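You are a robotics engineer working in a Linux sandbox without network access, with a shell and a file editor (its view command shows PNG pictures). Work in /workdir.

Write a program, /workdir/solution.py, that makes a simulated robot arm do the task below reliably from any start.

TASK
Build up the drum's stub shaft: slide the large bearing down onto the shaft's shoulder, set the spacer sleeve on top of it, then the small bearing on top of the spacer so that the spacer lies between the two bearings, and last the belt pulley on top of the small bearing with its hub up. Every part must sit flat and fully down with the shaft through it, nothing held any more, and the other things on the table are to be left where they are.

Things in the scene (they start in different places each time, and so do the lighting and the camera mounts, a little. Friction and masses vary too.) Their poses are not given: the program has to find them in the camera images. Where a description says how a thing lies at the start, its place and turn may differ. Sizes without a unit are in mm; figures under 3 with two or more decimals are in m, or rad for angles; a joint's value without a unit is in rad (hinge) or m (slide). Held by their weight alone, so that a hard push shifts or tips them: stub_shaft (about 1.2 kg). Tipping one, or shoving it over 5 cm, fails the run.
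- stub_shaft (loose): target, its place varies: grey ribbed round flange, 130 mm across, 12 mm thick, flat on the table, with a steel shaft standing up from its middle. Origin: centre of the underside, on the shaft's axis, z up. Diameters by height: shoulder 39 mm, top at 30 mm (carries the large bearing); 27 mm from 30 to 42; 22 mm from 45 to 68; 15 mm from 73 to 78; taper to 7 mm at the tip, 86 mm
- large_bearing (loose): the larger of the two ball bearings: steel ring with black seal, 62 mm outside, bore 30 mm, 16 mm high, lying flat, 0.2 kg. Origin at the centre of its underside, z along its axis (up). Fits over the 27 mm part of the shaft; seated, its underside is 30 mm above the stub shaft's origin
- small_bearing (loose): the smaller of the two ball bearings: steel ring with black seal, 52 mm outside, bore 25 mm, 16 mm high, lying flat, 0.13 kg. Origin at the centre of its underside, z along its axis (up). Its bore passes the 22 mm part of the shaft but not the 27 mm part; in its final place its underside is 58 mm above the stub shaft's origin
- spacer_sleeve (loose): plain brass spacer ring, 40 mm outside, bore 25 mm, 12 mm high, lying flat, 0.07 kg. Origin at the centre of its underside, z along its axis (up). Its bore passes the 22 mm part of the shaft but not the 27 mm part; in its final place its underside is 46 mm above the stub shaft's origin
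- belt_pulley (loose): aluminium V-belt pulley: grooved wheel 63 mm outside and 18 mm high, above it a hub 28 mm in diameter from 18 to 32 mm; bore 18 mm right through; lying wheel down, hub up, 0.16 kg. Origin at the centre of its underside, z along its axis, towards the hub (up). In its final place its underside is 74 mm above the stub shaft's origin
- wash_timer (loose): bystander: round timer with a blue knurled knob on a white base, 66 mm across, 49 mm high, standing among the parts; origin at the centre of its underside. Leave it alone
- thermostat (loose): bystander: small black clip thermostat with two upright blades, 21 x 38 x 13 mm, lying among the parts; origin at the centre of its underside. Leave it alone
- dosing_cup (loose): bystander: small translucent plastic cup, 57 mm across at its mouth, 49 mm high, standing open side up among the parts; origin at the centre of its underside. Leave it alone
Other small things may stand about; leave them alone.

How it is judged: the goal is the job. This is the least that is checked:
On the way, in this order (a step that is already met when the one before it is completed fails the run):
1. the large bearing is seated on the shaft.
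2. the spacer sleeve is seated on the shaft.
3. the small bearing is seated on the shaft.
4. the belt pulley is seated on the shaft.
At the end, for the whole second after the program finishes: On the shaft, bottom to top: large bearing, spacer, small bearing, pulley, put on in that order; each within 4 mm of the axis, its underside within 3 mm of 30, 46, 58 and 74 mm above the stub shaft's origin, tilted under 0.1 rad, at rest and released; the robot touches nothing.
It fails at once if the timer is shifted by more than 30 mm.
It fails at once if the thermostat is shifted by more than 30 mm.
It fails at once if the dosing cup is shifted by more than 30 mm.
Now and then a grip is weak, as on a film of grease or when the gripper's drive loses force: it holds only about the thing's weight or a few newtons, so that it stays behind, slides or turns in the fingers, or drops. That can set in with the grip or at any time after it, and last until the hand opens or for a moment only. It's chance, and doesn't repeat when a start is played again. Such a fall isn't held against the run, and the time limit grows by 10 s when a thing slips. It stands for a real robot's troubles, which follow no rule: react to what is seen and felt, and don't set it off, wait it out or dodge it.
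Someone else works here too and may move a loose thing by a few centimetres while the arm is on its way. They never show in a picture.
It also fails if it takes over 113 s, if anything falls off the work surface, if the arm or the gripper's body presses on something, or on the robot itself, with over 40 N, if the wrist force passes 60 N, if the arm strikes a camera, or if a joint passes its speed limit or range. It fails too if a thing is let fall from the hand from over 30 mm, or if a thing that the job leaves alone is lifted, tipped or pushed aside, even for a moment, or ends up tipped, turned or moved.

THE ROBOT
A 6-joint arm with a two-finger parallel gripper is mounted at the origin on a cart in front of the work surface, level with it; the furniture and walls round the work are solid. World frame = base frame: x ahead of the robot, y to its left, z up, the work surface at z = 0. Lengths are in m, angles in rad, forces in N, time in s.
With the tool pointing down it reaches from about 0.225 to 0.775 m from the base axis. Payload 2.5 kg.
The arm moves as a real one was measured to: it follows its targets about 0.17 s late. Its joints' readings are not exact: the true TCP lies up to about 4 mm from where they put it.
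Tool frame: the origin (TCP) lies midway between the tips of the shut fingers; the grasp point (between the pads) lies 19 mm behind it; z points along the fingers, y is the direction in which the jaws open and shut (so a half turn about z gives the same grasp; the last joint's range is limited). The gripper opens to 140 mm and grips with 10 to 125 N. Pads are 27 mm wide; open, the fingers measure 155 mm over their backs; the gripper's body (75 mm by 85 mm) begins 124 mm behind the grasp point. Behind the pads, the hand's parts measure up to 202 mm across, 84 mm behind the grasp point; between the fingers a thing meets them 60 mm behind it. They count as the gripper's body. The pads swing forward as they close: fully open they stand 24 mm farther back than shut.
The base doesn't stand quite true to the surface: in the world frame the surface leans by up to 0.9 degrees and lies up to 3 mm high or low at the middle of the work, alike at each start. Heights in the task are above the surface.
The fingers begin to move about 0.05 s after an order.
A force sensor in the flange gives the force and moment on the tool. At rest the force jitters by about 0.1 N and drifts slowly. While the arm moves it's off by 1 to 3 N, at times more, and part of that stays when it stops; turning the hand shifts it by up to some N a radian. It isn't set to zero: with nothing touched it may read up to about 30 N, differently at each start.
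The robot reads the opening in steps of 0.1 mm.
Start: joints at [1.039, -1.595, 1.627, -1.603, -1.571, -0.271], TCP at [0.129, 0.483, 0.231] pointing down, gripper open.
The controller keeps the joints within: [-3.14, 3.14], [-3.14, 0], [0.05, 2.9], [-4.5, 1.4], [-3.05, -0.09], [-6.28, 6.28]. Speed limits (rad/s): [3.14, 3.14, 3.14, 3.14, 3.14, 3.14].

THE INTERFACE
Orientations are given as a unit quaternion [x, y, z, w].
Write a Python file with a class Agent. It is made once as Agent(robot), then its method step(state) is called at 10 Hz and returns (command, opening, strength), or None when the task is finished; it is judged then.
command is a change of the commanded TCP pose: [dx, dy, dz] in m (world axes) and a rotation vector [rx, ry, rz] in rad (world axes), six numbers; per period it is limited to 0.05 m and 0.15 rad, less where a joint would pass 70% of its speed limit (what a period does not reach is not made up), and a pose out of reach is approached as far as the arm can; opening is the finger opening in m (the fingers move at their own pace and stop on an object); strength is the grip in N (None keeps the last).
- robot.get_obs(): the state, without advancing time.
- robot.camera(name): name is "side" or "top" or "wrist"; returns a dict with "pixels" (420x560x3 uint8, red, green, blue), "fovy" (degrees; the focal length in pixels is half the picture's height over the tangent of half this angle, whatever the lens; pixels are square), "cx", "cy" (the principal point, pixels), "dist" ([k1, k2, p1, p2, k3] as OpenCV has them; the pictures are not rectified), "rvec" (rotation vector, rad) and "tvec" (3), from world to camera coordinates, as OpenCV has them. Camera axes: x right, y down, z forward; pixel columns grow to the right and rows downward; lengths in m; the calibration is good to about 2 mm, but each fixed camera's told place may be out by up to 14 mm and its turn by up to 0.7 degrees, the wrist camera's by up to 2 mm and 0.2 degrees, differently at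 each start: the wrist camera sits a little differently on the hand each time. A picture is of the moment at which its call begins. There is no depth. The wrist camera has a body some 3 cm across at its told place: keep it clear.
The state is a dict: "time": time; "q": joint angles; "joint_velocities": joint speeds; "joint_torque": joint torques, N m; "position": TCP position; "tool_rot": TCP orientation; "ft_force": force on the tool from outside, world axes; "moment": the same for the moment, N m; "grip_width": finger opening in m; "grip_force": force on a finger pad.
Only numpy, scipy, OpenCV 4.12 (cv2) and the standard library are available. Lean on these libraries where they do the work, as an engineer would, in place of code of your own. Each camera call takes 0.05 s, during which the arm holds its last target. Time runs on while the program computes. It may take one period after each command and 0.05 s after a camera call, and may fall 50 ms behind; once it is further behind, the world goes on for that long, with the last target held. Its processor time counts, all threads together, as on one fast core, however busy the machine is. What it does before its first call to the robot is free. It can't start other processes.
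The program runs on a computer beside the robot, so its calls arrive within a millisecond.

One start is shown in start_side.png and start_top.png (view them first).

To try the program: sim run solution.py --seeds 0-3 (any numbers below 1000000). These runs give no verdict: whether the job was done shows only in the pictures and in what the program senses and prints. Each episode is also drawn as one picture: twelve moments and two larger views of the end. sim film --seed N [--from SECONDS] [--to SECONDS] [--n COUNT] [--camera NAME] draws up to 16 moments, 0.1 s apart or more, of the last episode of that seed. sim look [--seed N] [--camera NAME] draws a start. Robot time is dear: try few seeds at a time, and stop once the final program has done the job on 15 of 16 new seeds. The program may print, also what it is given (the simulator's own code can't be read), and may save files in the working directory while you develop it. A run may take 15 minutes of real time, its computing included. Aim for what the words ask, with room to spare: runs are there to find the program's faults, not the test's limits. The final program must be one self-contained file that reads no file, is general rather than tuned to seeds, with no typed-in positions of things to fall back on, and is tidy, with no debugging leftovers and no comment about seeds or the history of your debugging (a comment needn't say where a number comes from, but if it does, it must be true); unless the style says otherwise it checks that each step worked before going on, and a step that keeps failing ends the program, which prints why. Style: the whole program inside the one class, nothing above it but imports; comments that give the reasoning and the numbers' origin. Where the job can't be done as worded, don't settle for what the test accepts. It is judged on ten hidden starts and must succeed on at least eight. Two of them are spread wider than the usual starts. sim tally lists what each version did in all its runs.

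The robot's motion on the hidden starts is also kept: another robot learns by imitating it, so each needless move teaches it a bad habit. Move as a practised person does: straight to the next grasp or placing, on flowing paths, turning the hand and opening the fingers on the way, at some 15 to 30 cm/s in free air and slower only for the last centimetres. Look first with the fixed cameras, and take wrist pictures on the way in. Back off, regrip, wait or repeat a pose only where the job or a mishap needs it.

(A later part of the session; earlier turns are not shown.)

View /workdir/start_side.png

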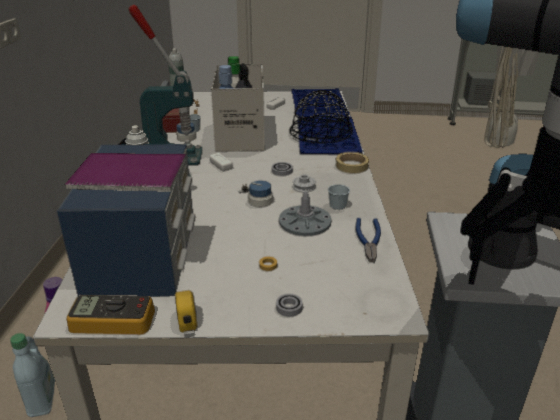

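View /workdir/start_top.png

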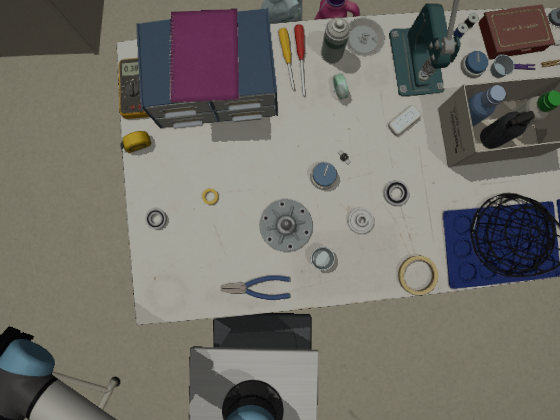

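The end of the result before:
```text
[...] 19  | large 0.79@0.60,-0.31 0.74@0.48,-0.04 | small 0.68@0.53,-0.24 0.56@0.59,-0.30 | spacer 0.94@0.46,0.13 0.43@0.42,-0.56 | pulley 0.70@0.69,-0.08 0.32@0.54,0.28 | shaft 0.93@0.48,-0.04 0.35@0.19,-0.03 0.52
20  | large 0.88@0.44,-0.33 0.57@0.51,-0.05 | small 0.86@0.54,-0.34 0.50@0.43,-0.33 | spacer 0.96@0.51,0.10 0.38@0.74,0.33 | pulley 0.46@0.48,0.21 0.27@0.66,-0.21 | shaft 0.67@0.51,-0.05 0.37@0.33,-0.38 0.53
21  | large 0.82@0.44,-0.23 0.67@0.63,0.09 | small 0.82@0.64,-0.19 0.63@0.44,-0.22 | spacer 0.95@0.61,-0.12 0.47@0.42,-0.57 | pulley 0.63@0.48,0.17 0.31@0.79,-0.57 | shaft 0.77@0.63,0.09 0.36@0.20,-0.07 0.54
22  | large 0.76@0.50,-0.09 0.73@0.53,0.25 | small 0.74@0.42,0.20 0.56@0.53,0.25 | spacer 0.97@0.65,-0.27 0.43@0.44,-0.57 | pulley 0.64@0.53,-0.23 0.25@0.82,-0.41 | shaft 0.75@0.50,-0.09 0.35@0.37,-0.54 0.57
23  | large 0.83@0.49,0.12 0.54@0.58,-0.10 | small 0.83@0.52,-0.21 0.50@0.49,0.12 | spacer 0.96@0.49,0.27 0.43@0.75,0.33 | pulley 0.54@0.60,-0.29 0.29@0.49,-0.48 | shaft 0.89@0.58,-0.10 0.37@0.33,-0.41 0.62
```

```bash
cd /workdir; cat > solution.py <<'E'
from types import SimpleNamespace

import cv2
import numpy as np
from scipy.ndimage import map_coordinates
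from scipy.optimize import least_squares
from scipy.spatial.transform import Rotation


class Agent:
    ORDER = ("large bearing", "spacer", "small bearing", "pulley")
    THINGS = {
        "shaft": dict(radius=65, height=12, faint=0.01,
                      marks=[(65, 12, 1, 1), (65, 12, 0, 0)]),
        "large bearing": dict(radius=31, height=16, seat=30, width=62, tips=4, faint=0.03,
                              marks=[(20.5, 16, -1, 0), (26.3, 16, 1, 0), (15, 16, 0, 0), (31, 16, 0, 0)]),
        "small bearing": dict(radius=26, height=16, seat=58, width=52, tips=4, faint=0.02,
                              marks=[(17.2, 16, -1, 0), (20.8, 16, 1, 0), (12.5, 16, 0, 0), (26, 16, 0, 0)]),
        "pulley": dict(radius=31.5, height=32, seat=74, width=28, tips=22, faint=0.006,
                       marks=[(25.3, 18, -1, 0), (27.7, 18, 1, 0), (9, 32, 1, 0), (31.5, 18, 0, 0)]),
        "spacer": dict(radius=20, height=12, seat=46, width=40, tips=3.5, faint=0.04,
                       marks=[(12.5, 12, 1, -1), (20, 12, -1, 1)]),
    }
    BOLT_CIRCLE, BOLT_HOLE, BOLT_HEIGHT = 0.053, 0.0033, 0.0125
    SHAFT_TIP = 0.086
    OVER_CLUTTER = 0.055
    CRUISE = 0.112
    SPEED, ACCEL = 0.27, 0.7
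    TURN_SPEED, TURN_ACCEL = 0.93, 2.5
    GRIP = 20.0
    PLAY = 0.010

    def __init__(self, robot):
        cv2.setNumThreads(1)
        self.robot = robot
        self.job = self.build()
        self.things = {}
        self.held = None
        self.done = []
        self.velocity, self.turn_rate = np.zeros(3), 0.0

    def step(self, state):
        self.state, self.dt = state, 0.1
        try:
            return next(self.job), self.opening, self.GRIP
        except StopIteration:
            return None
        except RuntimeError as reason:
            print(f"Stopped at {state['time']:.1f} s: {reason}")
            return None

    # ------------------------------------------------------------------ the job

    def build(self):
        self.aim = np.array(self.state["position"], float)
        tool_x = Rotation.from_quat(self.state["tool_rot"]).apply([1, 0, 0])
        self.yaw = np.arctan2(tool_x[1], tool_x[0])
        self.opening = self.state["grip_width"]
        self.survey()
        for name in self.ORDER:
            for _ in range(5):
                trouble = (yield from self.pick(name)) or (yield from self.place(name))
                if not trouble:
                    break
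                print(f"{self.state['time']:.1f} s, {name}: {trouble}")
                raise RuntimeError("x")
            self.done.append(name)
        goal = self.aim.copy()
        goal[2] = self.things["shaft"].at[2] + 0.13
        while abs(self.state["position"][2] - goal[2]) > 0.002:
            yield self.steer(goal, self.yaw)

    def pick(self, name):
        spec, thing = self.THINGS[name], self.things[name]
        width = spec["width"] / 1000
        yaw, planned_for = None, None
        thing.seen = -np.inf
        while True:
            now = self.state["time"]
            if self.in_sight(thing.at):
                self.track(self.look("wrist"), name)
            if planned_for is None or np.linalg.norm(thing.at[:2] - planned_for) > 0.015:
                planned_for = thing.at[:2].copy()
                yaw = self.choose_yaw(name)
            if self.state["position"][2] > self.things["shaft"].at[2] + self.SHAFT_TIP - 0.02:
                self.opening = width + 2 * self.PLAY
            goal = thing.at + [0, 0, spec["tips"] / 1000 - self.setback(width)]
            if now - thing.seen > 0.7:
                goal[2] = thing.at[2] + 0.08
            if np.linalg.norm(goal - self.state["position"]) < 0.0015 and now - thing.seen < 0.7:
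                break
            yield self.steer(goal, yaw, gate=thing.at[2] + self.OVER_CLUTTER, slack=0.004)
        self.opening = width - 0.012
        for _ in range(10):
            yield self.steer(goal, yaw, slack=0.004)
            if self.state["grip_force"] > 0.6 * self.GRIP:
                break
        if abs(self.state["grip_width"] - width) > 0.003:
            return "the fingers did not close on it"
        self.held = SimpleNamespace(name=name, at=self.tool().inv().apply(thing.at - self.state["position"]),
                                    tilt=0.0, looks=0)

    def place(self, name):
        spec, shaft = self.THINGS[name], self.things["shaft"]
        width, seat = spec["width"] / 1000, spec["seat"] / 1000
        yaw = self.choose_yaw("shaft")
        shaft.seen = -np.inf
        forces, press = [], 0.0
        while True:
            if self.state["grip_width"] < width - 0.004:
                return "it slipped out of the fingers"
            part = self.state["position"] + self.tool().apply(self.held.at)
            height = part[2] - shaft.at[2]
            force = self.state["ft_force"]
            if height > self.SHAFT_TIP or len(forces) < 3:
                forces = forces[-6:] + [force]
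            push = (force - np.median(forces, axis=0))[2]
            if height < self.SHAFT_TIP + 0.002 and push > 4.5:
                if height > seat + 0.003:
                    return "it caught on the shaft"
                break
            if height > seat + 0.008 and self.in_sight(shaft.at):
                view = self.look("wrist")
                self.check_hold(view)
                self.track(view, "shaft")
            carried = self.tool(yaw).apply(self.held.at)
            goal = shaft.at + [0, 0, seat - 0.003] - carried
            if shaft.seen < 0:
                goal[2] += 0.1 - seat
            if height < seat - 0.0025:
                break
            yield self.steer(goal, yaw, gate=shaft.at[2] + self.SHAFT_TIP + 0.008, slack=0.002,
                             sink=np.clip(2.0 * (self.aim[2] - goal[2] - 0.003), 0.008, 0.08))
        goal = np.array(self.state["position"])
        self.opening, self.held = width + 2 * self.PLAY, None
        self.velocity[:] = 0
        while self.state["grip_width"] < width + 0.006:
            yield self.steer(goal, yaw)
        goal[2] = shaft.at[2] + 0.2
        start = self.aim[2]
        yield self.steer(goal, yaw)
        view = self.look("wrist")
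        found = self.find(view, name, shaft.at + [0, 0, seat], 0.006)
        self.note("seat", name, found and (found.at - shaft.at) * 1000)

    def note(self, *a):
        pass

    # ------------------------------------------------------------------ motion

    def tool(self, yaw=None):
        if yaw is None:
            return Rotation.from_quat(self.state["tool_rot"])
        return Rotation.from_euler("xz", [np.pi, yaw])

    @staticmethod
    def setback(width):
        return 0.1 * (1 - np.sqrt(1 - (width / 0.2 - 0.049) ** 2))

    def braking(self, gap, top_speed, accel):
        half = accel * self.dt / 2
        return min(top_speed, gap / self.dt, np.sqrt(half ** 2 + 2 * accel * gap) - half)

    def steer(self, goal, yaw, gate=-np.inf, slack=0.004, sink=0.14):
        dt, shaft = self.dt, self.things["shaft"].at
        hang = self.held.at[2] if self.held else 0.0
        gap = goal[:2] - self.aim[:2]
        far, turn = np.linalg.norm(gap), yaw - self.yaw
        near_shaft = np.linalg.norm(self.aim[:2] + 0.25 * self.velocity[:2] - shaft[:2]) < 0.07
        clear = shaft[2] + (self.SHAFT_TIP if near_shaft else self.OVER_CLUTTER - 0.01)
        free = far + 0.04 * abs(turn) < slack or self.aim[2] - hang > clear

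        wish = gap / max(far, 1e-9) * self.braking(far, self.SPEED, 0.7 * self.ACCEL) * free
        change = wish - self.velocity[:2]
        self.velocity[:2] += change * min(1, self.ACCEL * dt / max(np.linalg.norm(change), 1e-9))
        pace = np.clip(1.3 * abs(turn) / max(far / self.SPEED, dt), 0.3, self.TURN_SPEED)
        wish = np.sign(turn) * self.braking(abs(turn), pace, 0.7 * self.TURN_ACCEL) * free
        self.turn_rate += np.clip(wish - self.turn_rate, -self.TURN_ACCEL * dt, self.TURN_ACCEL * dt)

        left = np.linalg.norm(gap - self.velocity[:2] * dt) + 0.04 * abs(turn - self.turn_rate * dt) - slack
        level = floor = goal[2]
        if left > 0:
            cruise = shaft[2] + self.CRUISE + hang
            cruise = np.clip(self.aim[2], cruise, cruise + 0.25 * left)
            level = max(goal[2], min(cruise, gate + hang + 0.2 * np.sqrt(left)))
        rise = level - self.aim[2]
        if rise > 0:
            wish = self.braking(rise, 0.18, 0.7 * self.ACCEL)
        else:
            wish = -min(-rise / dt, self.braking(self.aim[2] - floor, sink, 0.4 * self.ACCEL))
        self.velocity[2] += np.clip(wish - self.velocity[2], -self.ACCEL * dt, self.ACCEL * dt)

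        self.aim += self.velocity * dt
        self.yaw += self.turn_rate * dt
        return np.r_[self.velocity, 0, 0, self.turn_rate] * dt

    def choose_yaw(self, name):
        at = self.things[name].at
        return np.arctan2(at[1], at[0]) * 0.5

    # ------------------------------------------------------------------ seeing

    def look(self, camera):
        state, shot = self.robot.get_obs(), self.robot.camera(camera)
        self.dt = min(self.dt + 0.05, 0.15)
        return self.develop(camera, state, shot)

    def develop(self, camera, state, shot):
        pixels = shot["pixels"]
        focal = pixels.shape[0] / 2 / np.tan(np.radians(shot["fovy"]) / 2)
        rvec, tvec = np.asarray(shot["rvec"], float), np.asarray(shot["tvec"], float)
        rot = cv2.Rodrigues(rvec)[0]
        colour = np.log(pixels.astype(np.float32) + 12)
        return SimpleNamespace(
            K=np.array([[focal, 0, shot["cx"]], [0, focal, shot["cy"]], [0, 0, 1]]),
            dist=np.asarray(shot["dist"], float), rvec=rvec, tvec=tvec, rot=rot, eye=-rot.T @ tvec,
            colour=colour, grey=colour @ np.float32([1 / 3] * 3), yellow=colour @ np.float32([0.5, 0.5, -1]),
            on_hand=camera == "wrist", tcp=np.asarray(state["position"]), width=state["grip_width"],
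            tool=Rotation.from_quat(state["tool_rot"]), time=state["time"])

    def in_sight(self, at):
        x, y, _ = self.tool().inv().apply(at - self.state["position"])
        return (-0.02 < x < 0.15 and abs(y) < 0.17) or np.hypot(x, y) < 0.08

    def visible(self, view, points, name):
        seen = points @ view.rot.T + view.tvec
        pixel = seen[..., :2] / seen[..., 2:] * view.K[0, 0] + view.K[:2, 2]
        if not view.on_hand:
            return np.ones(points.shape[:-1], bool)
        rows, columns = view.grey.shape
        ok = (pixel > 4).all(-1) & (pixel < [columns - 5, rows - 25]).all(-1)
        axes = view.tool.as_matrix()
        eye, local = (view.eye - view.tcp) @ axes, (points - view.tcp) @ axes

        def crossing(z):
            share = np.minimum((z - eye[2]) / (local[..., 2:] - eye[2]), 1)
            return eye[:2] + (local[..., :2] - eye[:2]) * share

        tip = crossing(0.0)
        ok &= (tip[..., 0] > 0.017) | (abs(tip[..., 1]) < view.width / 2 - 0.003)
        if self.held and self.held.name != name:
            reach = self.THINGS[self.held.name]["radius"] / 1000 + 0.002
            for z in (0.0, 0.016):
                ok &= np.linalg.norm(crossing(self.held.at[2] - z) - self.held.at[:2], axis=-1) > reach
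        return ok

    @staticmethod
    def plan_view(view, image, corner, cell, size, z):
        to_camera = view.rot @ np.array([[cell, 0, corner[0]], [0, cell, corner[1]], [0, 0, z]])
        to_camera[:, 2] += view.tvec
        maps = cv2.initUndistortRectifyMap(view.K, view.dist, np.linalg.inv(to_camera), np.eye(3), size, cv2.CV_32FC1)
        return cv2.remap(image, *maps, cv2.INTER_CUBIC, borderMode=cv2.BORDER_REPLICATE)

    def search(self, view, name, centre, reach, cell, taken=()):
        spec = self.THINGS[name]
        half = np.ceil((np.broadcast_to(reach, 2) + spec["radius"] / 1000) / cell).astype(int) + 3
        corner, size = centre[:2] - half * cell, tuple(int(n) for n in 2 * half + 1)
        grid = corner + cell * np.dstack(np.meshgrid(np.arange(size[0]), np.arange(size[1])))
        image = view.yellow if name == "spacer" else view.grey
        layers = {}

        def layer(height):
            if height not in layers:
                z = centre[2] + height / 1000
                plan = self.plan_view(view, image, corner, cell, size, z)
                gx, gy = (cv2.Sobel(plan, cv2.CV_32F, *order, scale=1 / 8) for order in ((1, 0), (0, 1)))
                ok = self.visible(view, np.dstack([grid, np.full(plan.shape, z)]), name).astype(np.float32)
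                scale = ok / np.sqrt(gx ** 2 + gy ** 2 + spec["faint"] ** 2)
                layers[height] = gx * scale, gy * scale, ok
            return layers[height]

        votes = in_view = 0
        for radius, height, sign, wall in spec["marks"]:
            r = radius / 1000 / cell
            y, x = np.mgrid[-int(r + 2):int(r + 2) + 1, -int(r + 2):int(r + 2) + 1]
            ring = np.clip(1 - abs(np.hypot(x, y) - r), 0, 1)
            ring /= ring.sum() * len(spec["marks"])
            angle = np.arctan2(y, x)
            foot = self.wall_shows(view, centre, np.dstack([np.cos(angle), np.sin(angle)]), radius / 1000, wall)
            for h, weight in ((height, ring * ~foot), (0, ring * foot)):
                if not weight.any():
                    continue
                gx, gy, ok = layer(h)
                a, b, turns = (sign * gx, sign * gy, 1) if sign else (gx * gx - gy * gy, 2 * gx * gy, 2)
                votes = votes + (cv2.filter2D(a, -1, weight * np.cos(turns * angle))
                                 + cv2.filter2D(b, -1, weight * np.sin(turns * angle)))
                in_view = in_view + (cv2.filter2D(ok, -1, weight) if view.on_hand else weight.sum())
        score = votes / np.maximum(in_view, 0.5)
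        score[(abs(grid - centre[:2]) > reach).any(-1)] = -1
        for at, radius in taken:
            score[np.linalg.norm(grid - at[:2], axis=-1) < radius] = -1
        best = np.unravel_index(np.argmax(score), score.shape)
        return np.r_[grid[best], centre[2]], float(score[best])

    @staticmethod
    def wall_shows(view, centre, normals, radius, wall):
        return wall * (normals @ (view.eye - centre)[:2] - radius) > 0

    @staticmethod
    def sample(view, image, points):
        pixels = cv2.projectPoints(points.reshape(-1, 3), view.rvec, view.tvec, view.K, view.dist)[0][:, 0]
        return map_coordinates(image, pixels.T[::-1], order=1, mode="nearest").reshape(points.shape[:-1])

    def outline(self, view, name, at):
        def circle(count, start=0.0):
            angle = start + np.arange(count) * 2 * np.pi / count
            return np.c_[np.cos(angle), np.sin(angle), 0 * angle]

        rows = []
        if name == "shaft":
            holes = self.BOLT_CIRCLE * circle(180) + [0, 0, self.BOLT_HEIGHT]
            washer = self.sample(view, view.grey, at + holes[:, None] + 1.5 * self.BOLT_HOLE * circle(8))
            dark = washer.min(1) - self.sample(view, view.grey, at + holes)
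            dark = np.clip(dark, 0, 0.5) * self.visible(view, at + holes, name)
            for hole in holes[np.argmax(dark.reshape(6, 30).sum(0))::30]:
                rows += [(hole, normal, self.BOLT_HOLE, 1) for normal in circle(12)]
        else:
            for radius, height, sign, wall in self.THINGS[name]["marks"]:
                if sign:
                    normals = circle(int(2.5 * radius))
                    foot = self.wall_shows(view, at, normals[:, :2], radius / 1000, wall)
                    rows += [((0, 0, 0 if low else height / 1000), normal, radius / 1000, sign)
                             for normal, low in zip(normals, foot)]
        return [np.array(column, float) for column in zip(*rows)]

    def fit(self, view, name, at, depth_sd=0.01, tilt_sd=0.01):
        centres, normals, radii, signs = self.outline(view, name, at)
        image = view.yellow if name == "spacer" else view.grey
        pixel = np.linalg.norm(at - view.eye) / view.K[0, 0]
        prior = np.array([0.1, 0.1, depth_sd, tilt_sd, tilt_sd, 0.1, 0.0004])
        pose = np.zeros(7)

        def turned(p):
            return cv2.Rodrigues(p[3:6])[0]

        for window in (3.5, 2.0):
            offsets = np.arange(-window - 0.5, window + 0.51, 0.5) * pixel
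            local = centres[:, None] + normals[:, None] * (radii[:, None] + offsets)[..., None]
            points = at + pose[:3] + local @ turned(pose).T
            profile = self.sample(view, image, points)
            slope = (profile[:, 2:] - profile[:, :-2]) * signs[:, None]
            each, peak = np.arange(len(slope)), np.clip(slope.argmax(1), 1, slope.shape[1] - 2)
            before, top, after = (slope[each, peak + k] for k in (-1, 0, 1))
            shown = self.visible(view, points[:, [2, -3]], name).all(1)
            good = shown & (top > self.THINGS[name]["faint"]) & (top >= before) & (top > after)
            if good.sum() < 16:
                return None
            nudge = (before - after)[good] / (2 * (before - 2 * top + after)[good])
            edge, step = points[each, peak + 1][good], (points[:, 1] - points[:, 0])[good]
            rays = edge + nudge[:, None] * step - view.eye

            def misfit(p):
                axes = turned(p)
                eye, ray = (view.eye - at - p[:3]) @ axes - centres[good], rays @ axes
                hit = eye[:, :2] - ray[:, :2] * (eye[:, 2] / ray[:, 2])[:, None]
                return (np.hypot(*hit.T) - radii[good] - signs[good] * p[6]) / (0.35 * pixel)

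            def soften(r):
                return np.sign(r) * np.sqrt(np.log1p(r * r))

            pose = least_squares(lambda p: np.r_[soften(misfit(p)), p / prior], pose, method="lm",
                                 x_scale=prior.clip(max=0.01), xtol=1e-3, ftol=1e-3, max_nfev=120).x
        agree = int((abs(misfit(pose)) < 2).sum())
        return SimpleNamespace(at=at + pose[:3], axis=turned(pose)[:, 2], bias=pose[6],
                               share=agree / shown.sum(), cover=agree / len(shown))

    def find(self, view, name, near, reach, taken=(), **freedom):
        at, score = self.search(view, name, near, reach, 0.0015 if name == "shaft" else 0.001, taken)
        found = self.fit(view, name, at, **freedom) if score > 0.3 else None
        self.note("find", name, view, near, at, score, found)
        return found if found and found.share > 0.5 and found.cover > 0.25 else None

    def others(self, name):
        return [(thing.at, self.THINGS[other]["radius"] / 1000) for other, thing in self.things.items()
                if other != name and other not in self.done and not (self.held and self.held.name == other)]

    def survey(self):
        view = self.look("top")
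        self.dt = 0.1
        for name in self.THINGS:
            at, score = self.search(view, name, np.array([0.5, 0.0, 0.0]), np.array([0.28, 0.55]), 0.002,
                                    self.others(name))
            if score < 0.3:
                raise RuntimeError(f"the {name} is not to be seen")
            self.things[name] = SimpleNamespace(at=at, mapped=at.copy(), weight=0.0, seen=-np.inf)
        self.note("survey")

    def track(self, view, name):
        thing = self.things[name]
        found = self.find(view, name, thing.at, 0.06, self.others(name))
        if not found:
            return
        ray = found.at - view.eye
        weight = found.cover ** 2 / (ray @ ray) ** 2
        thing.weight += weight
        z = thing.at[2] + (found.at[2] - thing.at[2]) * weight / thing.weight
        at = view.eye + ray * (z - view.eye[2]) / ray[2]
        if np.linalg.norm(at - thing.at) < 0.002:
            at[:2] = (at[:2] + thing.at[:2]) / 2
        thing.at, thing.seen = at, view.time

    def check_hold(self, view):
        held = self.held
        found = self.find(view, held.name, view.tcp + view.tool.apply(held.at), 0.008, depth_sd=0.002, tilt_sd=0.1)
        if found:
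            held.looks += 1
            held.at += (view.tool.inv().apply(found.at - view.tcp) - held.at) / min(held.looks, 2)
            held.tilt = np.arccos(found.axis[2])
E
cat > devtail.py <<'E'

import pickle as _pk, time as _tm
_Base=Agent
class Agent(_Base):
    def __init__(s,robot):
        super().__init__(robot);s.L=[];s.N=[];s.P=[];s.fn='/workdir/data/r_%d.pkl'%_tm.time_ns()
    def develop(s,cam,st,shot):
        s.P.append((cam,st,shot));v=super().develop(cam,st,shot);v.k=len(s.P)-1;return v
    def find(s,view,name,near,reach,*a,**k):
        s._h=s.held and (s.held.name,s.held.at.copy());return super().find(view,name,near,reach,*a,**k)
    def note(s,tag,*a):
        if tag=='find':
            n,v,near,at,sc,f=a;s.N.append((v.time,n,v.k,near.copy(),at,sc,f and vars(f),s._h))
        else: print('%.2f'%s.state['time'],tag,*a)
    def step(s,st):
        t=_tm.process_time()
        try: r=super().step(st)
        except Exception:
            import traceback;traceback.print_exc();r=None
        s.L.append((st,s.aim.copy(),s.yaw,s.opening,_tm.process_time()-t))
        if r is None or st['time']>70:
            _pk.dump((s.L,s.N,s.P),open(s.fn,'wb'));print(s.fn);return None
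        return r
E
cat > go.sh <<'E'
#!/bin/bash
cd /workdir; cat solution.py devtail.py $2 > dev.py; sim run dev.py --seeds $1 > /tmp/o.txt; grep -v /workdir/data/r_ /tmp/o.txt
python3 - <<'P'
import re,os
t=open('/tmp/o.txt').read()
for b in re.split(r'(?m)^(?=seed \d+:)',t):
    m=re.match(r'seed (\d+):.*?(/workdir/data/r_\d+.pkl)',b,re.S)
    if m: os.rename(m[2],f'/workdir/data/run{m[1]}.pkl')
P
E
chmod +x go.sh
cat > show.py <<'E'
import pickle,sys,numpy as np
np.set_printoptions(precision=1,suppress=True,linewidth=220,floatmode='fixed')
L,N,P=pickle.load(open(f'/workdir/data/run{sys.argv[1]}.pkl','rb'))
t0,t1=(float(sys.argv[3]),float(sys.argv[4])) if len(sys.argv)>3 else (0,999)
from scipy.spatial.transform import Rotation as R
if 'l' in sys.argv[2]:
  for st,aim,yaw,op,cpu in L:
    if t0<=st['time']<=t1: print('%.2f'%st['time'],aim*1000,st['position']*1000,'%.2f'%yaw,'F',st['ft_force'],'w%.1f g%.1f cpu%.0f'%(st['grip_width']*1000,st['grip_force'],cpu*1000))
if 'n' in sys.argv[2]:
  for t,n,k,near,at,sc,f,h in N:
    if t0<=t<=t1:
        st=P[k][1];p=f and f['at']
        if f and h and h[0]==n:p=R.from_quat(st['tool_rot']).inv().apply(p-st['position']);n='  held'
        print('%.2f %-8s'%(t,n[:7]),k,'tcp',st['position']*1000,'sc%.2f'%sc,f and '%s ax%s b%.2f sh%.2f cv%.2f'%(p*1000,f['axis'][:2]*100,f['bias']*1000,f['share'],f['cover']))
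E
./go.sh 0; python3 show.py 0 n
```

```text
seed 0: ran (16.95 s, 0.3 s of it while the program computed)
  peaks (forces smoothed over 0.04 s; joint_speed as a share of its limit): {'wrist_N': 14.0, 'joint_speed': 0.27}
  printed:
    0.00 survey
    5.60 seat large bearing None
    8.05 seat spacer None
    11.80 seat small bearing None
    14.70 seat pulley None
seed 0 drawn, picture: /workdir/pics/film_26_0.png
1 run
3.65 large b  1 tcp [ 487.3 -242.8  142.9] sc0.89 [ 562.9 -409.6   -3.5] ax[-0.4 -0.1] b-0.21 sh1.00 cv1.00
3.80 large b  2 tcp [ 502.8 -274.9  133.3] sc0.86 [ 562.7 -409.0   -3.4] ax[-0.4 -0.0] b-0.21 sh1.00 cv1.00
3.95 large b  3 tcp [ 518.8 -309.9  118.8] sc0.80 [ 562.6 -408.3   -2.8] ax[-0.6  0.2] b-0.11 sh1.00 cv1.00
4.10 large b  4 tcp [ 534.9 -345.9  103.3] sc0.80 [ 562.3 -407.5   -2.7] ax[-0.5  0.1] b-0.12 sh1.00 cv1.00
4.25 large b  5 tcp [ 548.0 -375.6   86.7] sc0.81 [ 562.1 -406.9   -2.2] ax[-0.6  0.1] b-0.10 sh0.99 cv0.99
4.40 large b  6 tcp [ 556.9 -395.6   68.2] sc0.81 [ 562.1 -406.4   -0.9] ax[-0.5 -0.8] b-0.07 sh1.00 cv1.00
4.55 large b  7 tcp [ 561.0 -404.9   47.7] sc0.82 [ 562.0 -406.4   -0.3] ax[-0.2 -0.7] b-0.04 sh0.98 cv0.98
4.70 large b  8 tcp [ 561.8 -406.7   27.4] sc0.82 [ 562.0 -406.5    0.4] ax[-0.4 -0.6] b0.00 sh0.99 cv0.99
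4.85 large b  9 tcp [ 561.7 -406.6   11.9] sc0.83 [ 562.1 -406.7    0.9] ax[-0.4 -1.1] b0.03 sh0.98 cv0.98
5.00 large b  10 tcp [ 561.6 -406.5    2.9] sc0.83 [ 562.1 -406.8    0.8] ax[-0.4 -1.1] b0.08 sh0.97 cv0.97
5.15 large b  11 tcp [ 561.6 -406.5    0.4] sc0.84 [ 562.0 -406.8    0.8] ax[-0.3 -0.9] b0.08 sh0.97 cv0.97
5.60 large b  12 tcp [ 561.5 -406.6    1.5] sc0.00 None
5.65 spacer   13 tcp [ 561.5 -406.6    3.4] sc0.95 [ 626.3 -273.8    4.6] ax[ 0.2 -0.7] b0.65 sh0.93 cv0.53
5.80 spacer   14 tcp [ 561.5 -406.5   10.2] sc0.96 [ 626.4 -273.9    4.9] ax[ 0.2 -0.6] b0.68 sh0.94 cv0.56
5.95 spacer   15 tcp [ 561.7 -406.7   31.3] sc0.96 [ 626.4 -273.7    4.5] ax[-0.0 -0.5] b0.71 sh0.95 cv0.65
6.10 spacer   16 tcp [ 562.4 -405.8   57.4] sc0.96 [ 626.4 -273.1    4.0] ax[ 0.3 -0.7] b0.72 sh0.94 cv0.83
6.25 spacer   17 tcp [ 568.2 -394.3   83.5] sc0.96 [ 626.3 -272.9    3.5] ax[ 0.0 -0.8] b0.72 sh0.96 cv0.96
6.40 spacer   18 tcp [ 580.5 -369.7  101.9] sc0.96 [ 625.9 -272.8    2.5] ax[ 0.7 -0.7] b0.66 sh0.99 cv0.99
6.55 spacer   19 tcp [ 596.6 -336.6  106.4] sc0.96 [ 625.6 -273.4    3.0] ax[ 0.9 -0.4] b0.68 sh0.99 cv0.99
6.70 spacer   20 tcp [ 610.5 -307.4   96.1] sc0.95 [ 625.4 -273.9    3.5] ax[1.1 0.1] b0.72 sh0.95 cv0.86
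6.85 spacer   21 tcp [ 620.0 -286.9   77.5] sc0.96 [ 624.9 -274.1    1.8] ax[ 0.5 -0.1] b0.72 sh1.00 cv0.98
7.00 spacer   22 tcp [ 624.6 -276.8   56.8] sc0.96 [ 625.0 -274.3    2.2] ax[ 0.7 -0.3] b0.58 sh0.89 cv0.89
7.15 spacer   23 tcp [ 625.4 -274.4   36.3] sc0.96 [ 625.1 -274.5    2.5] ax[ 0.7 -0.4] b0.60 sh0.89 cv0.89
7.30 spacer   24 tcp [ 625.4 -274.2   20.2] sc0.96 [ 625.3 -274.7    3.4] ax[ 0.9 -0.6] b0.61 sh0.93 cv0.93
7.45 spacer   25 tcp [ 625.3 -274.3   10.1] sc0.96 [ 625.4 -275.0    3.8] ax[ 0.5 -0.2] b0.59 sh0.91 cv0.91
7.60 spacer   26 tcp [ 625.2 -274.4    6.4] sc0.97 [ 625.3 -275.0    3.5] ax[ 0.7 -0.2] b0.58 sh0.91 cv0.91
8.05 spacer   27 tcp [ 625.2 -274.8    6.3] sc0.00 None
10.00 small b  28 tcp [488.0  76.8 110.5] sc0.31 [451.6 163.2   9.0] ax[ 0.0 -0.1] b0.05 sh0.76 cv0.17
10.15 small b  29 tcp [475.5 108.3 103.1] sc0.48 [454.9 164.4  23.0] ax[-0.0 -0.2] b-0.55 sh0.59 cv0.23
10.30 small b  30 tcp [464.5 135.4  91.4] sc0.88 [440.5 166.7   2.4] ax[ 0.2 -0.2] b-0.35 sh1.00 cv0.65
10.45 small b  31 tcp [456.2 154.5  81.6] sc0.88 [440.3 166.7   2.3] ax[ 0.6 -0.0] b-0.35 sh1.00 cv1.00
10.60 small b  32 tcp [445.8 163.5  63.7] sc0.87 [440.2 166.6   1.7] ax[0.1 0.1] b-0.27 sh1.00 cv1.00
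10.75 small b  33 tcp [441.7 166.1  43.5] sc0.86 [440.1 166.5   0.9] ax[ 0.0 -0.0] b-0.23 sh1.00 cv1.00
10.90 small b  34 tcp [440.7 166.6  25.3] sc0.87 [440.2 166.4   0.8] ax[ 0.3 -0.1] b-0.19 sh0.99 cv0.99
11.05 small b  35 tcp [440.4 166.6  12.2] sc0.88 [440.3 166.4   0.8] ax[-0.2 -0.6] b-0.16 sh0.98 cv0.98
11.20 small b  36 tcp [440.3 166.5   5.2] sc0.88 [440.5 166.2   0.8] ax[-0.4 -0.1] b-0.17 sh0.99 cv0.99
11.35 small b  37 tcp [440.4 166.5   3.3] sc0.89 [440.6 166.3   1.2] ax[-0.2 -0.6] b-0.18 sh1.00 cv1.00
11.80 small b  38 tcp [440.4 166.3   3.6] sc0.00 None
13.05 pulley   39 tcp [491.7 -15.0 112.1] sc0.89 [ 526.3 -174.0    0.0] ax[-0.1 -0.2] b-0.07 sh0.98 cv0.98
13.20 pulley   40 tcp [500.8 -49.5 111.9] sc0.76 [ 526.3 -174.5   -1.2] ax[-0.3  0.3] b-0.07 sh0.82 cv0.82
13.35 pulley   41 tcp [509.3 -86.7 109.4] sc0.69 [ 526.3 -174.2   -1.6] ax[-0.1  0.2] b0.00 sh0.71 cv0.71
13.50 pulley   42 tcp [ 516.5 -122.5   97.0] sc0.70 [ 525.8 -174.1   -1.0] ax[ 0.5 -0.3] b-0.07 sh0.62 cv0.52
13.65 pulley   43 tcp [ 521.9 -149.9   80.6] sc0.83 [ 526.8 -173.7    1.0] ax[ 0.2 -0.1] b-0.03 sh0.72 cv0.60
13.80 pulley   44 tcp [ 524.9 -166.7   60.9] sc0.84 [ 527.1 -173.8    1.6] ax[-0.4  0.3] b-0.08 sh0.82 cv0.73
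13.95 pulley   45 tcp [ 526.0 -172.5   42.8] sc0.85 [ 526.9 -173.9    1.3] ax[ 0.1 -0.1] b-0.08 sh0.83 cv0.62
14.10 pulley   46 tcp [ 526.3 -173.6   30.1] sc0.85 [ 527.0 -174.0    1.7] ax[-0.4 -0.0] b-0.11 sh0.83 cv0.56
14.25 pulley   47 tcp [ 526.4 -173.7   23.8] sc0.83 [ 527.3 -174.1    2.1] ax[-0.9 -0.1] b-0.11 sh0.84 cv0.54
14.70 pulley   48 tcp [ 526.6 -173.9   23.0] sc0.00 None
```

```bash
cd /workdir; python3 show.py 0 l 0 8.3
```

View /workdir/pics/film_26_0.png

```text
0.00 [132.0 476.8 231.2] [128.9 483.1 231.2] 1.29 F [ 3.2  5.6 -9.4] w140.0 g0.0 cpu642
0.45 [138.2 464.3 231.2] [129.2 482.6 231.2] 1.24 F [ 3.1  6.1 -9.6] w130.1 g0.0 cpu0
0.55 [147.5 445.4 231.2] [131.2 478.5 231.1] 1.18 F [  2.4   6.8 -10.6] w105.2 g0.0 cpu0
0.65 [159.4 421.2 231.2] [135.9 469.1 231.2] 1.12 F [ 2.5  8.0 -9.1] w82.7 g0.0 cpu0
0.75 [171.4 397.0 231.2] [143.7 453.8 231.3] 1.07 F [ 1.8  6.4 -8.8] w82.0 g0.0 cpu0
0.85 [183.3 372.8 231.2] [154.2 433.3 231.5] 1.02 F [ 4.1  5.2 -9.3] w82.0 g0.0 cpu0
0.95 [195.2 348.6 231.2] [165.7 410.3 231.6] 0.96 F [  3.3   4.9 -10.1] w82.0 g0.0 cpu0
1.05 [207.2 324.3 231.2] [177.6 386.4 231.6] 0.91 F [ 4.1  5.8 -9.7] w82.0 g0.0 cpu0
1.15 [219.1 300.1 231.2] [189.6 362.3 231.6] 0.86 F [ 5.1  5.5 -9.8] w82.0 g0.0 cpu0
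1.25 [231.0 275.9 231.2] [201.5 338.1 231.6] 0.81 F [ 4.3  5.2 -9.3] w82.0 g0.0 cpu0
1.35 [243.0 251.7 231.2] [213.5 313.9 231.5] 0.75 F [  4.5   5.6 -10.9] w82.0 g0.0 cpu0
1.45 [254.9 227.5 228.2] [225.4 289.7 231.5] 0.70 F [ 5.0  4.0 -9.8] w82.0 g0.0 cpu1
1.55 [266.8 203.2 224.8] [237.4 265.6 231.2] 0.65 F [ 5.3  5.7 -9.4] w82.0 g0.0 cpu0
1.65 [278.8 179.0 221.3] [249.3 241.4 229.4] 0.60 F [ 6.3  6.1 -9.1] w82.0 g0.0 cpu0
1.75 [290.7 154.8 217.8] [261.2 217.3 226.6] 0.56 F [  6.0   5.7 -10.5] w82.0 g0.0 cpu0
1.85 [302.6 130.6 214.2] [273.1 193.2 223.3] 0.51 F [  6.9   4.4 -10.1] w82.0 g0.0 cpu0
1.95 [314.6 106.4 210.5] [285.0 169.0 219.8] 0.46 F [  7.6   4.7 -10.2] w82.0 g0.0 cpu0
2.05 [326.5  82.1 206.8] [296.9 144.9 216.3] 0.41 F [ 7.7  3.8 -9.5] w82.0 g0.0 cpu0
2.15 [338.4  57.9 202.9] [308.9 120.8 212.7] 0.37 F [  5.7   4.7 -10.1] w82.0 g0.0 cpu0
2.25 [350.4  33.7 199.0] [320.7  96.6 209.0] 0.32 F [ 6.6  3.5 -8.7] w82.0 g0.0 cpu2
2.35 [362.3   9.5 194.9] [332.6  72.4 205.2] 0.28 F [  6.9   2.9 -10.2] w82.0 g0.0 cpu0
2.45 [374.2 -14.7 190.7] [344.5  48.2 201.3] 0.23 F [ 6.5  4.1 -9.9] w82.0 g0.0 cpu0
2.55 [386.2 -39.0 186.4] [356.4  24.0 197.4] 0.19 F [ 7.0  2.7 -9.8] w82.0 g0.0 cpu0
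2.65 [398.1 -63.2 182.0] [368.3  -0.2 193.3] 0.15 F [ 7.4  2.6 -9.8] w82.0 g0.0 cpu0
2.75 [410.0 -87.4 177.4] [380.2 -24.5 189.1] 0.11 F [  7.3   3.2 -10.4] w82.0 g0.0 cpu0
2.85 [ 422.0 -111.6  172.6] [392.1 -48.7 184.8] 0.06 F [ 7.2  1.0 -9.1] w82.0 g0.0 cpu0
2.95 [ 433.9 -135.8  167.7] [403.9 -73.0 180.4] 0.03 F [ 7.6  2.2 -8.8] w82.0 g0.0 cpu0
3.05 [ 445.8 -160.1  162.5] [415.8 -97.2 175.8] -0.01 F [ 7.7  0.7 -9.0] w82.0 g0.0 cpu0
3.15 [ 457.8 -184.3  157.1] [ 427.7 -121.5  170.9] -0.05 F [  7.6   1.7 -10.3] w82.0 g0.0 cpu1
3.25 [ 469.7 -208.5  151.3] [ 439.6 -145.7  165.9] -0.09 F [ 7.4  0.9 -8.9] w82.0 g0.0 cpu0
3.35 [ 481.7 -232.7  145.2] [ 451.5 -170.0  160.6] -0.12 F [ 6.8 -0.4 -9.0] w82.0 g0.0 cpu0
3.45 [ 493.6 -256.9  138.7] [ 463.4 -194.3  155.1] -0.16 F [ 6.7  1.1 -8.2] w82.0 g0.0 cpu0
3.55 [ 505.5 -281.1  131.7] [ 475.3 -218.5  149.2] -0.19 F [  7.5  -0.1 -10.4] w82.0 g0.0 cpu1
3.65 [ 522.0 -318.1  114.5] [ 487.3 -242.8  142.9] -0.23 F [  6.4   0.9 -10.0] w82.0 g0.0 cpu52
3.80 [ 538.6 -355.1   99.2] [ 502.8 -274.9  133.3] -0.28 F [ 6.8  1.3 -8.0] w82.0 g0.0 cpu50
3.95 [ 551.2 -383.3   82.8] [ 518.8 -309.9  118.8] -0.31 F [ 6.5  1.8 -9.6] w82.0 g0.0 cpu60
4.10 [ 559.3 -401.2   64.1] [ 534.9 -345.9  103.3] -0.31 F [ 7.1 -0.6 -9.1] w82.0 g0.0 cpu57
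4.25 [ 562.3 -407.5   43.1] [ 548.0 -375.6   86.7] -0.31 F [ 7.7 -1.1 -8.0] w82.0 g0.0 cpu42
4.40 [ 562.0 -407.0   22.3] [ 556.9 -395.6   68.2] -0.31 F [ 6.4 -0.7 -8.6] w82.0 g0.0 cpu57
4.55 [ 561.8 -406.6    7.9] [ 561.0 -404.9   47.7] -0.31 F [ 8.0 -0.2 -9.0] w82.0 g0.0 cpu50
4.70 [ 561.7 -406.5    0.2] [ 561.8 -406.7   27.4] -0.31 F [ 7.0 -1.0 -8.5] w82.0 g0.0 cpu59
4.85 [ 561.6 -406.5   -0.2] [ 561.7 -406.6   11.9] -0.31 F [ 7.4 -1.6 -9.8] w82.0 g0.0 cpu53
5.00 [ 561.6 -406.6    0.2] [ 561.6 -406.5    2.9] -0.31 F [ 7.0 -0.9 -9.8] w82.0 g0.0 cpu49
5.15 [ 561.7 -406.7    0.4] [ 561.6 -406.5    0.4] -0.31 F [ 6.6 -1.0 -9.5] w82.0 g0.0 cpu42
5.30 [ 561.7 -406.7    0.4] [ 561.6 -406.6    0.2] -0.31 F [ 7.1 -0.9 -9.4] w72.0 g0.0 cpu0
5.40 [ 561.7 -406.7    1.4] [ 561.8 -407.9    1.4] -0.31 F [ 5.0 -4.0 -1.2] w61.6 g24.7 cpu0
5.50 [ 561.7 -406.7    9.5] [ 561.7 -407.0    0.9] -0.31 F [  6.8  -0.8 -10.3] w71.5 g0.0 cpu0
5.60 [ 561.7 -406.7   36.5] [ 561.5 -406.6    1.5] -0.31 F [  6.7  -1.1 -10.5] w82.0 g0.0 cpu60
5.80 [ 561.7 -406.7   63.5] [ 561.5 -406.5   10.2] -0.31 F [  7.2  -0.5 -12.4] w82.0 g0.0 cpu41
5.95 [ 568.6 -392.5   90.5] [ 561.7 -406.7   31.3] -0.27 F [  8.4  -0.9 -11.0] w82.0 g0.0 cpu57
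6.10 [ 582.3 -364.2  107.4] [ 562.4 -405.8   57.4] -0.22 F [  6.8  -1.0 -10.6] w82.0 g0.0 cpu60
6.25 [ 600.0 -327.7  108.6] [ 568.2 -394.3   83.5] -0.21 F [ 5.3 -2.7 -9.7] w82.0 g0.0 cpu52
6.40 [ 613.6 -299.5   94.1] [ 580.5 -369.7  101.9] -0.21 F [ 5.8 -2.8 -9.5] w72.0 g0.0 cpu39
6.55 [ 622.3 -281.2   73.1] [ 596.6 -336.6  106.4] -0.21 F [ 5.4 -2.0 -8.4] w60.0 g0.0 cpu41
6.70 [ 625.7 -273.7   52.1] [ 610.5 -307.4   96.1] -0.21 F [ 8.7 -0.4 -7.7] w60.0 g0.0 cpu43
6.85 [ 625.5 -274.0   31.1] [ 620.0 -286.9   77.5] -0.21 F [ 8.5  0.0 -7.9] w60.0 g0.0 cpu41
7.00 [ 625.4 -274.2   16.0] [ 624.6 -276.8   56.8] -0.21 F [ 7.3  0.6 -8.7] w60.0 g0.0 cpu56
7.15 [ 625.4 -274.3    7.2] [ 625.4 -274.4   36.3] -0.21 F [ 7.4  0.0 -8.2] w60.0 g0.0 cpu57
7.30 [ 625.3 -274.5    5.5] [ 625.4 -274.2   20.2] -0.21 F [ 7.5 -0.9 -9.7] w60.0 g0.0 cpu54
7.45 [ 625.3 -274.7    5.6] [ 625.3 -274.3   10.1] -0.21 F [ 7.7 -0.5 -9.9] w60.0 g0.0 cpu50
7.60 [ 625.3 -274.9    5.7] [ 625.2 -274.4    6.4] -0.21 F [ 7.9  0.1 -9.6] w60.0 g0.0 cpu41
7.75 [ 625.3 -274.9    5.7] [ 625.3 -274.7    5.7] -0.21 F [ 7.8  0.4 -9.8] w50.1 g0.0 cpu0
7.85 [ 625.3 -274.9    5.9] [ 625.4 -274.8    5.9] -0.21 F [ 7.8  0.3 -7.6] w38.5 g19.9 cpu0
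7.95 [ 625.3 -274.9   13.1] [ 625.3 -274.8    5.8] -0.21 F [ 8.0  0.2 -9.6] w48.4 g0.0 cpu0
8.05 [ 625.3 -274.9   39.7] [ 625.2 -274.8    6.3] -0.21 F [  8.1   0.6 -10.6] w60.0 g0.0 cpu17
8.20 [ 625.3 -274.9   57.7] [ 625.0 -274.7   13.1] -0.21 F [  6.9  -0.1 -11.7] w60.0 g0.0 cpu0
8.30 [ 622.7 -268.3   75.7] [ 625.2 -274.8   28.4] -0.18 F [  8.0  -0.4 -10.3] w60.0 g0.0 cpu0
```

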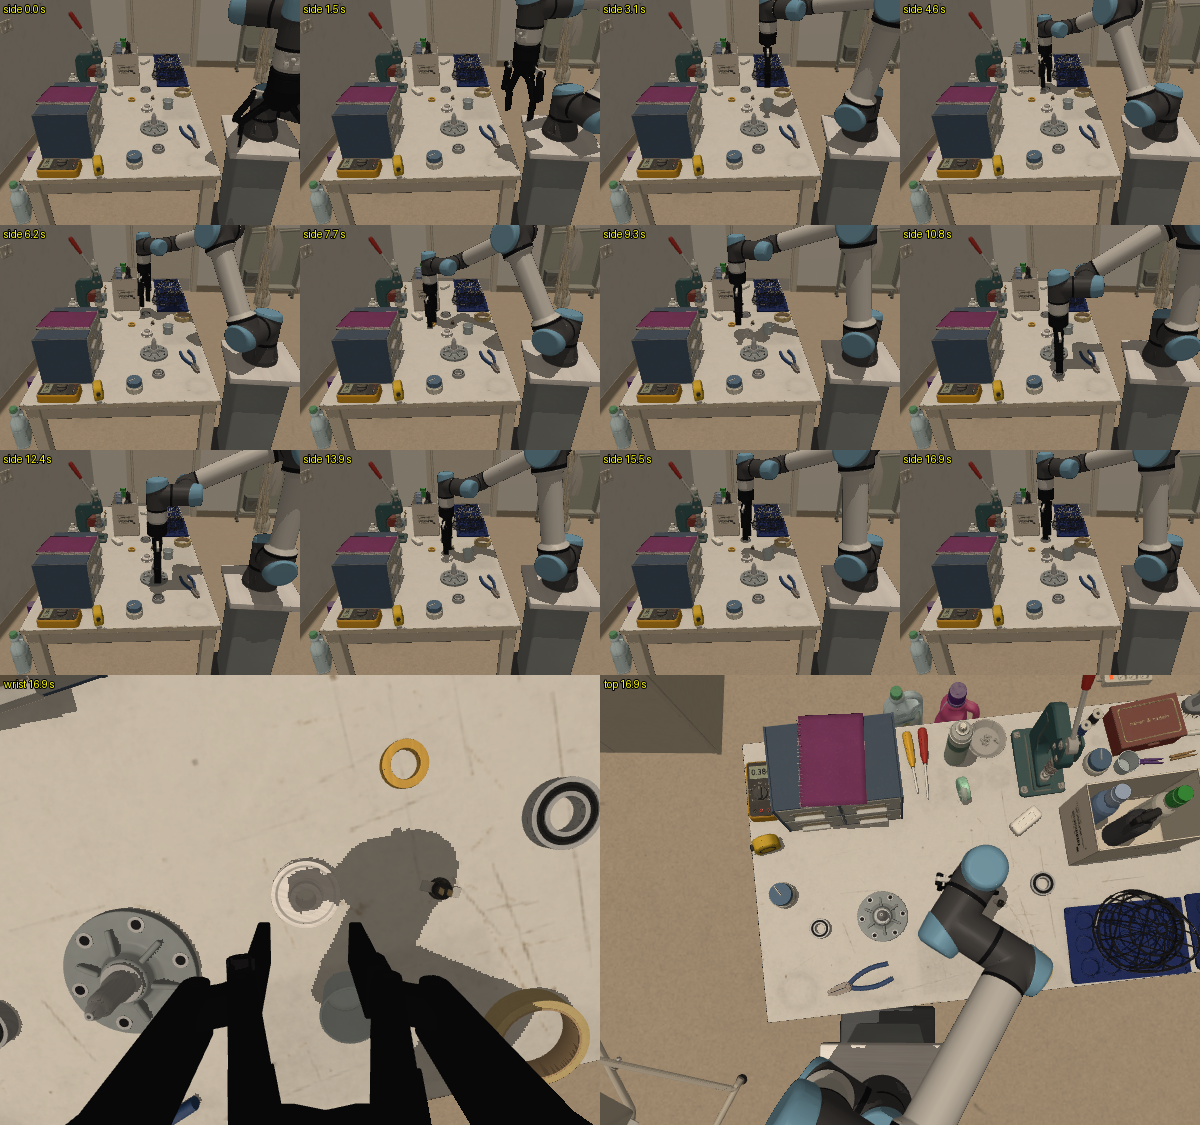

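```bash
cd /workdir; cat > calib.py <<'E'
import pickle,sys,numpy as np
from solution import *
np.set_printoptions(precision=1,suppress=True,linewidth=220,floatmode='fixed')
A=Agent(None)
for seed in sys.argv[1:]:
    L,N,P=pickle.load(open(f'/workdir/data/run{seed}.pkl','rb'))
    for name in A.THINGS:
        obs=[]
        for t,n,k,near,at,sc,f,h in N:
            if n!=name or not f or f['cover']<.45 or (h and h[0]==n) or near[2]>.02:continue
            A.held=h and SimpleNamespace(name=h[0],at=h[1])
            v=A.develop(*P[k]);g=A.fit(v,n,f['at'])
            if g: obs.append((v,g))
        if len(obs)<4:continue
        hh=np.array([0,0,{'shaft':.0125,'pulley':.019,'spacer':.006}.get(name,.016)])
        M=np.zeros((3,3));b=np.zeros(3)
        for v,g in obs:
            d=g.at+hh-v.eye;d/=np.linalg.norm(d);Q=np.eye(3)-np.outer(d,d);M+=Q;b+=Q@v.eye
        p=np.linalg.solve(M,b)-hh
        rg=np.array([v.eye[2]-p[2]-hh[2] for v,g in obs]);dz=np.array([g.at[2]-p[2] for v,g in obs])
        print(seed,name,p*1000,'sd z',np.sqrt(np.linalg.inv(M)[2,2]).round(1),'rel err %',dz/rg*100)
E
python3 calib.py 0
python3 - <<'E'
import pickle,cv2,numpy as np
L,N,P=pickle.load(open('/workdir/data/run0.pkl','rb'))
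from solution import *
A=Agent(None);o=[]
for t,n,k,near,at,sc,f,h in N:
    if k in(1,3,5,11,18,26,31,37):
        v=A.develop(*P[k]);o.append(A.plan_view(v,P[k][2]['pixels'][...,::-1].copy(),f['at'][:2]-.04,.0002,(400,400),f['at'][2]+.016))
cv2.imwrite('m.png',np.vstack([np.hstack(o[:4]),np.hstack(o[4:])]))
E
```

View /workdir/m.png

```text
0 large bearing [ 563.0 -406.7    3.0] sd z 1.4 rel err % [-1.9 -1.9 -1.8 -1.8 -1.8 -1.4 -1.3 -1.1 -1.0 -1.0 -1.1]
0 small bearing [440.6 166.5   2.0] sd z 7.4 rel err % [ 0.1  0.1 -0.1 -0.4 -0.5 -0.6 -0.6 -0.4]
0 pulley [ 526.4 -173.9    0.1] sd z 1.7 rel err % [-0.0 -0.4 -0.5 -0.5  0.3  0.6  0.5  0.7  0.9]
0 spacer [ 626.4 -274.7    6.5] sd z 1.0 rel err % [-0.9 -0.7 -0.8 -1.0 -1.0 -1.3 -1.1 -1.0 -1.6 -1.6 -1.6 -1.4 -1.2 -1.4]
```

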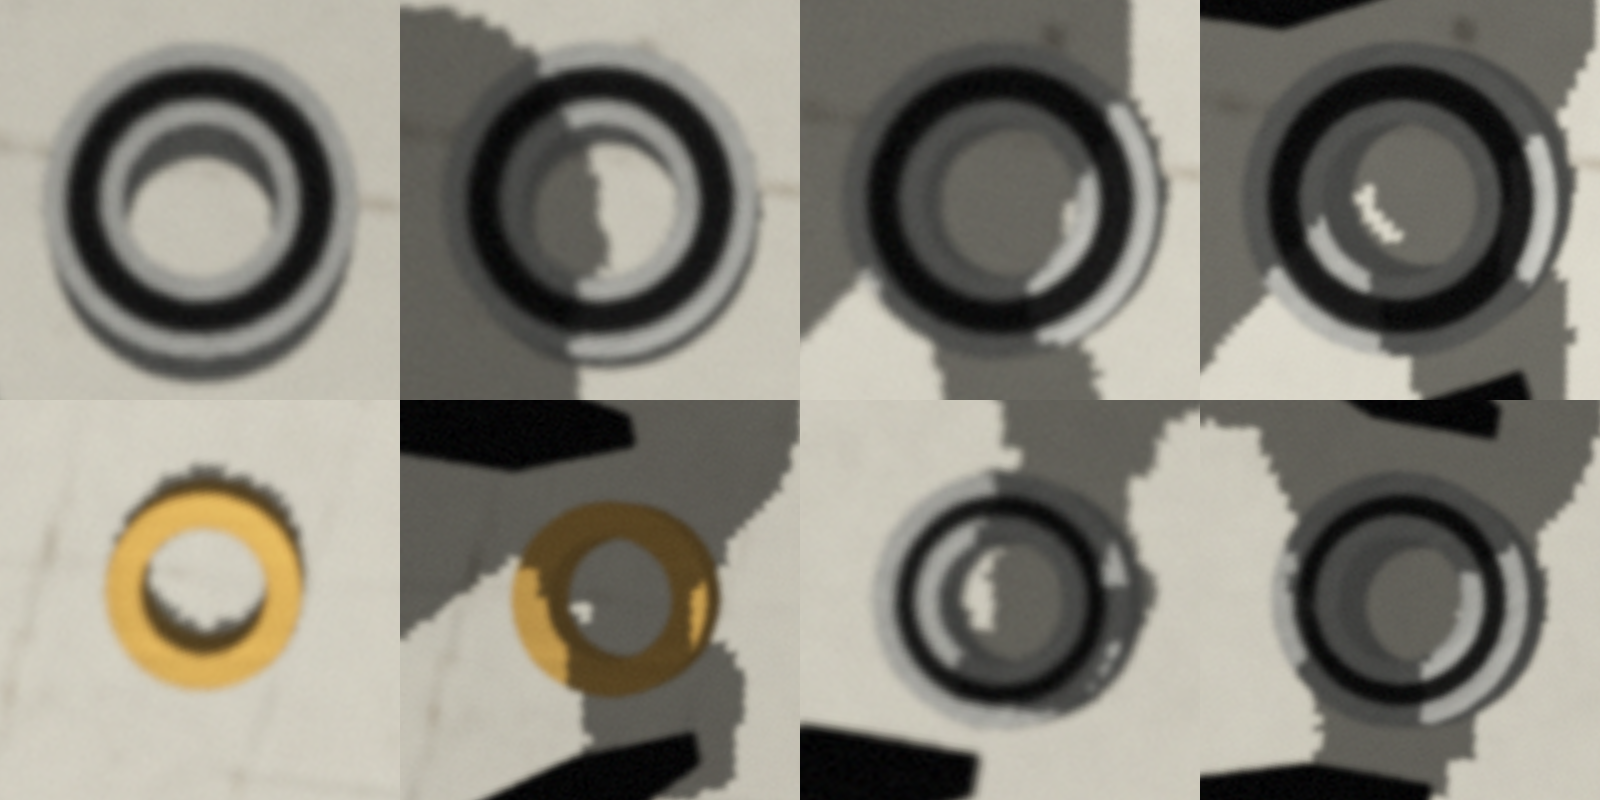

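```bash
cd /workdir; python3 - <<'E'
s=open('solution.py').read()
s=s.replace('''        image = view.yellow if name == "spacer" else view.grey
        pixel =''','''        image = view.yellow if name == "spacer" else view.grey
        pixel =''')
s=s.replace('''            slope = (profile[:, 2:] - profile[:, :-2]) * signs[:, None]
''','''            if name != "spacer":
                profile = np.exp(profile - profile.mean(1, keepdims=True))
            slope = (profile[:, 2:] - profile[:, :-2]) * signs[:, None]
''')
s=s.replace("(20.5, 16, -1, 0), (26.3, 16, 1, 0)","(19.9, 16, -1, 0), (26.4, 16, 1, 0)")
s=s.replace('''            force = self.state["ft_force"]
            if height > self.SHAFT_TIP or len(forces) < 3:''','''            force = self.state["ft_force"]
            over = np.linalg.norm(part[:2] - shaft.at[:2]) < 0.02
            if height > self.SHAFT_TIP or not over or len(forces) < 3:''')
s=s.replace("if height < self.SHAFT_TIP + 0.002 and push","if over and height < self.SHAFT_TIP + 0.002 and push")
s=s.replace("if height > seat + 0.008 and self.in_sight","if height > seat + 0.008 and self.in_sight")
s=s.replace("if height < seat - 0.0025:","if over and height < seat - 0.0025:")
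s=s.replace("tips=4,","tips=5,").replace("tips=3.5,","tips=5,")
open('solution.py','w').write(s)
E
python3 calib.py 0;./go.sh 0; python3 show.py 0 nl 5 10
```

```text
0 large bearing [ 563.1 -406.7    3.1] sd z 1.4 rel err % [-0.8 -0.9 -0.8 -0.8 -0.6 -0.4 -0.3 -0.2 -0.1  0.0  0.1]
0 small bearing [440.9 166.6   3.1] sd z 7.4 rel err % [ 0.3 -0.0 -0.6 -0.8 -1.0 -0.9 -0.9 -0.9]
0 pulley [ 526.4 -173.9   -0.0] sd z 1.7 rel err % [ 0.1 -0.3 -0.5 -0.4  0.4  0.6  0.6  0.8  0.9]
0 spacer [ 626.4 -274.7    6.5] sd z 1.0 rel err % [-0.9 -0.7 -0.8 -1.0 -1.0 -1.3 -1.1 -1.0 -1.6 -1.6 -1.6 -1.4 -1.2 -1.4]
seed 0: ran (7.17 s, 0.47 s of it while the program computed)
  peaks (forces smoothed over 0.04 s; joint_speed as a share of its limit): {'wrist_N': 4.08, 'joint_speed': 0.27}
  printed:
    0.00 survey
    5.9 s, large bearing: it slipped out of the fingers
    Stopped at 5.9 s: x
seed 0 drawn, picture: /workdir/pics/film_27_0.png
1 run
5.03 [ 562.6 -406.7    3.7] [ 562.6 -406.5   15.5] -0.31 F [ 7.1 -0.8 -9.5] w82.0 g0.0 cpu44
5.17 [ 562.6 -406.7    3.9] [ 562.6 -406.5    6.7] -0.31 F [ 6.4 -1.7 -9.5] w82.0 g0.0 cpu53
5.33 [ 562.7 -406.8    4.0] [ 562.6 -406.6    4.2] -0.31 F [ 7.3 -0.8 -9.7] w82.0 g0.0 cpu53
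5.47 [ 562.7 -406.8    4.0] [ 562.6 -406.7    3.9] -0.31 F [ 7.0 -0.9 -9.3] w72.0 g0.0 cpu0
5.58 [ 562.7 -406.8   11.0] [ 562.8 -406.8    4.2] -0.31 F [ 7.3 -0.5 -7.8] w61.4 g20.4 cpu1
5.67 [ 562.7 -406.8   25.0] [ 562.6 -406.7    4.6] -0.31 F [  7.7  -1.0 -11.9] w61.4 g20.4 cpu0
5.78 [ 562.7 -406.8   43.0] [ 562.4 -406.6    8.7] -0.31 F [  7.1  -1.1 -12.4] w59.0 g24.7 cpu0
5.88 [ 562.7 -406.8   43.0] [ 562.4 -406.7   18.8] -0.31 F [ 6.8 -5.2 -8.7] w55.3 g3.5 cpu0
5.03 large b  9 tcp [ 562.6 -406.5   15.5] sc0.86 [ 563.0 -406.8    3.1] ax[-0.7 -1.2] b0.06 sh1.00 cv1.00
5.17 large b  10 tcp [ 562.6 -406.5    6.7] sc0.86 [ 562.9 -406.9    3.2] ax[-0.2 -1.4] b0.07 sh1.00 cv1.00
5.33 large b  11 tcp [ 562.6 -406.6    4.2] sc0.86 [ 562.9 -406.9    3.2] ax[-0.2 -1.2] b0.08 sh0.97 cv0.97
```

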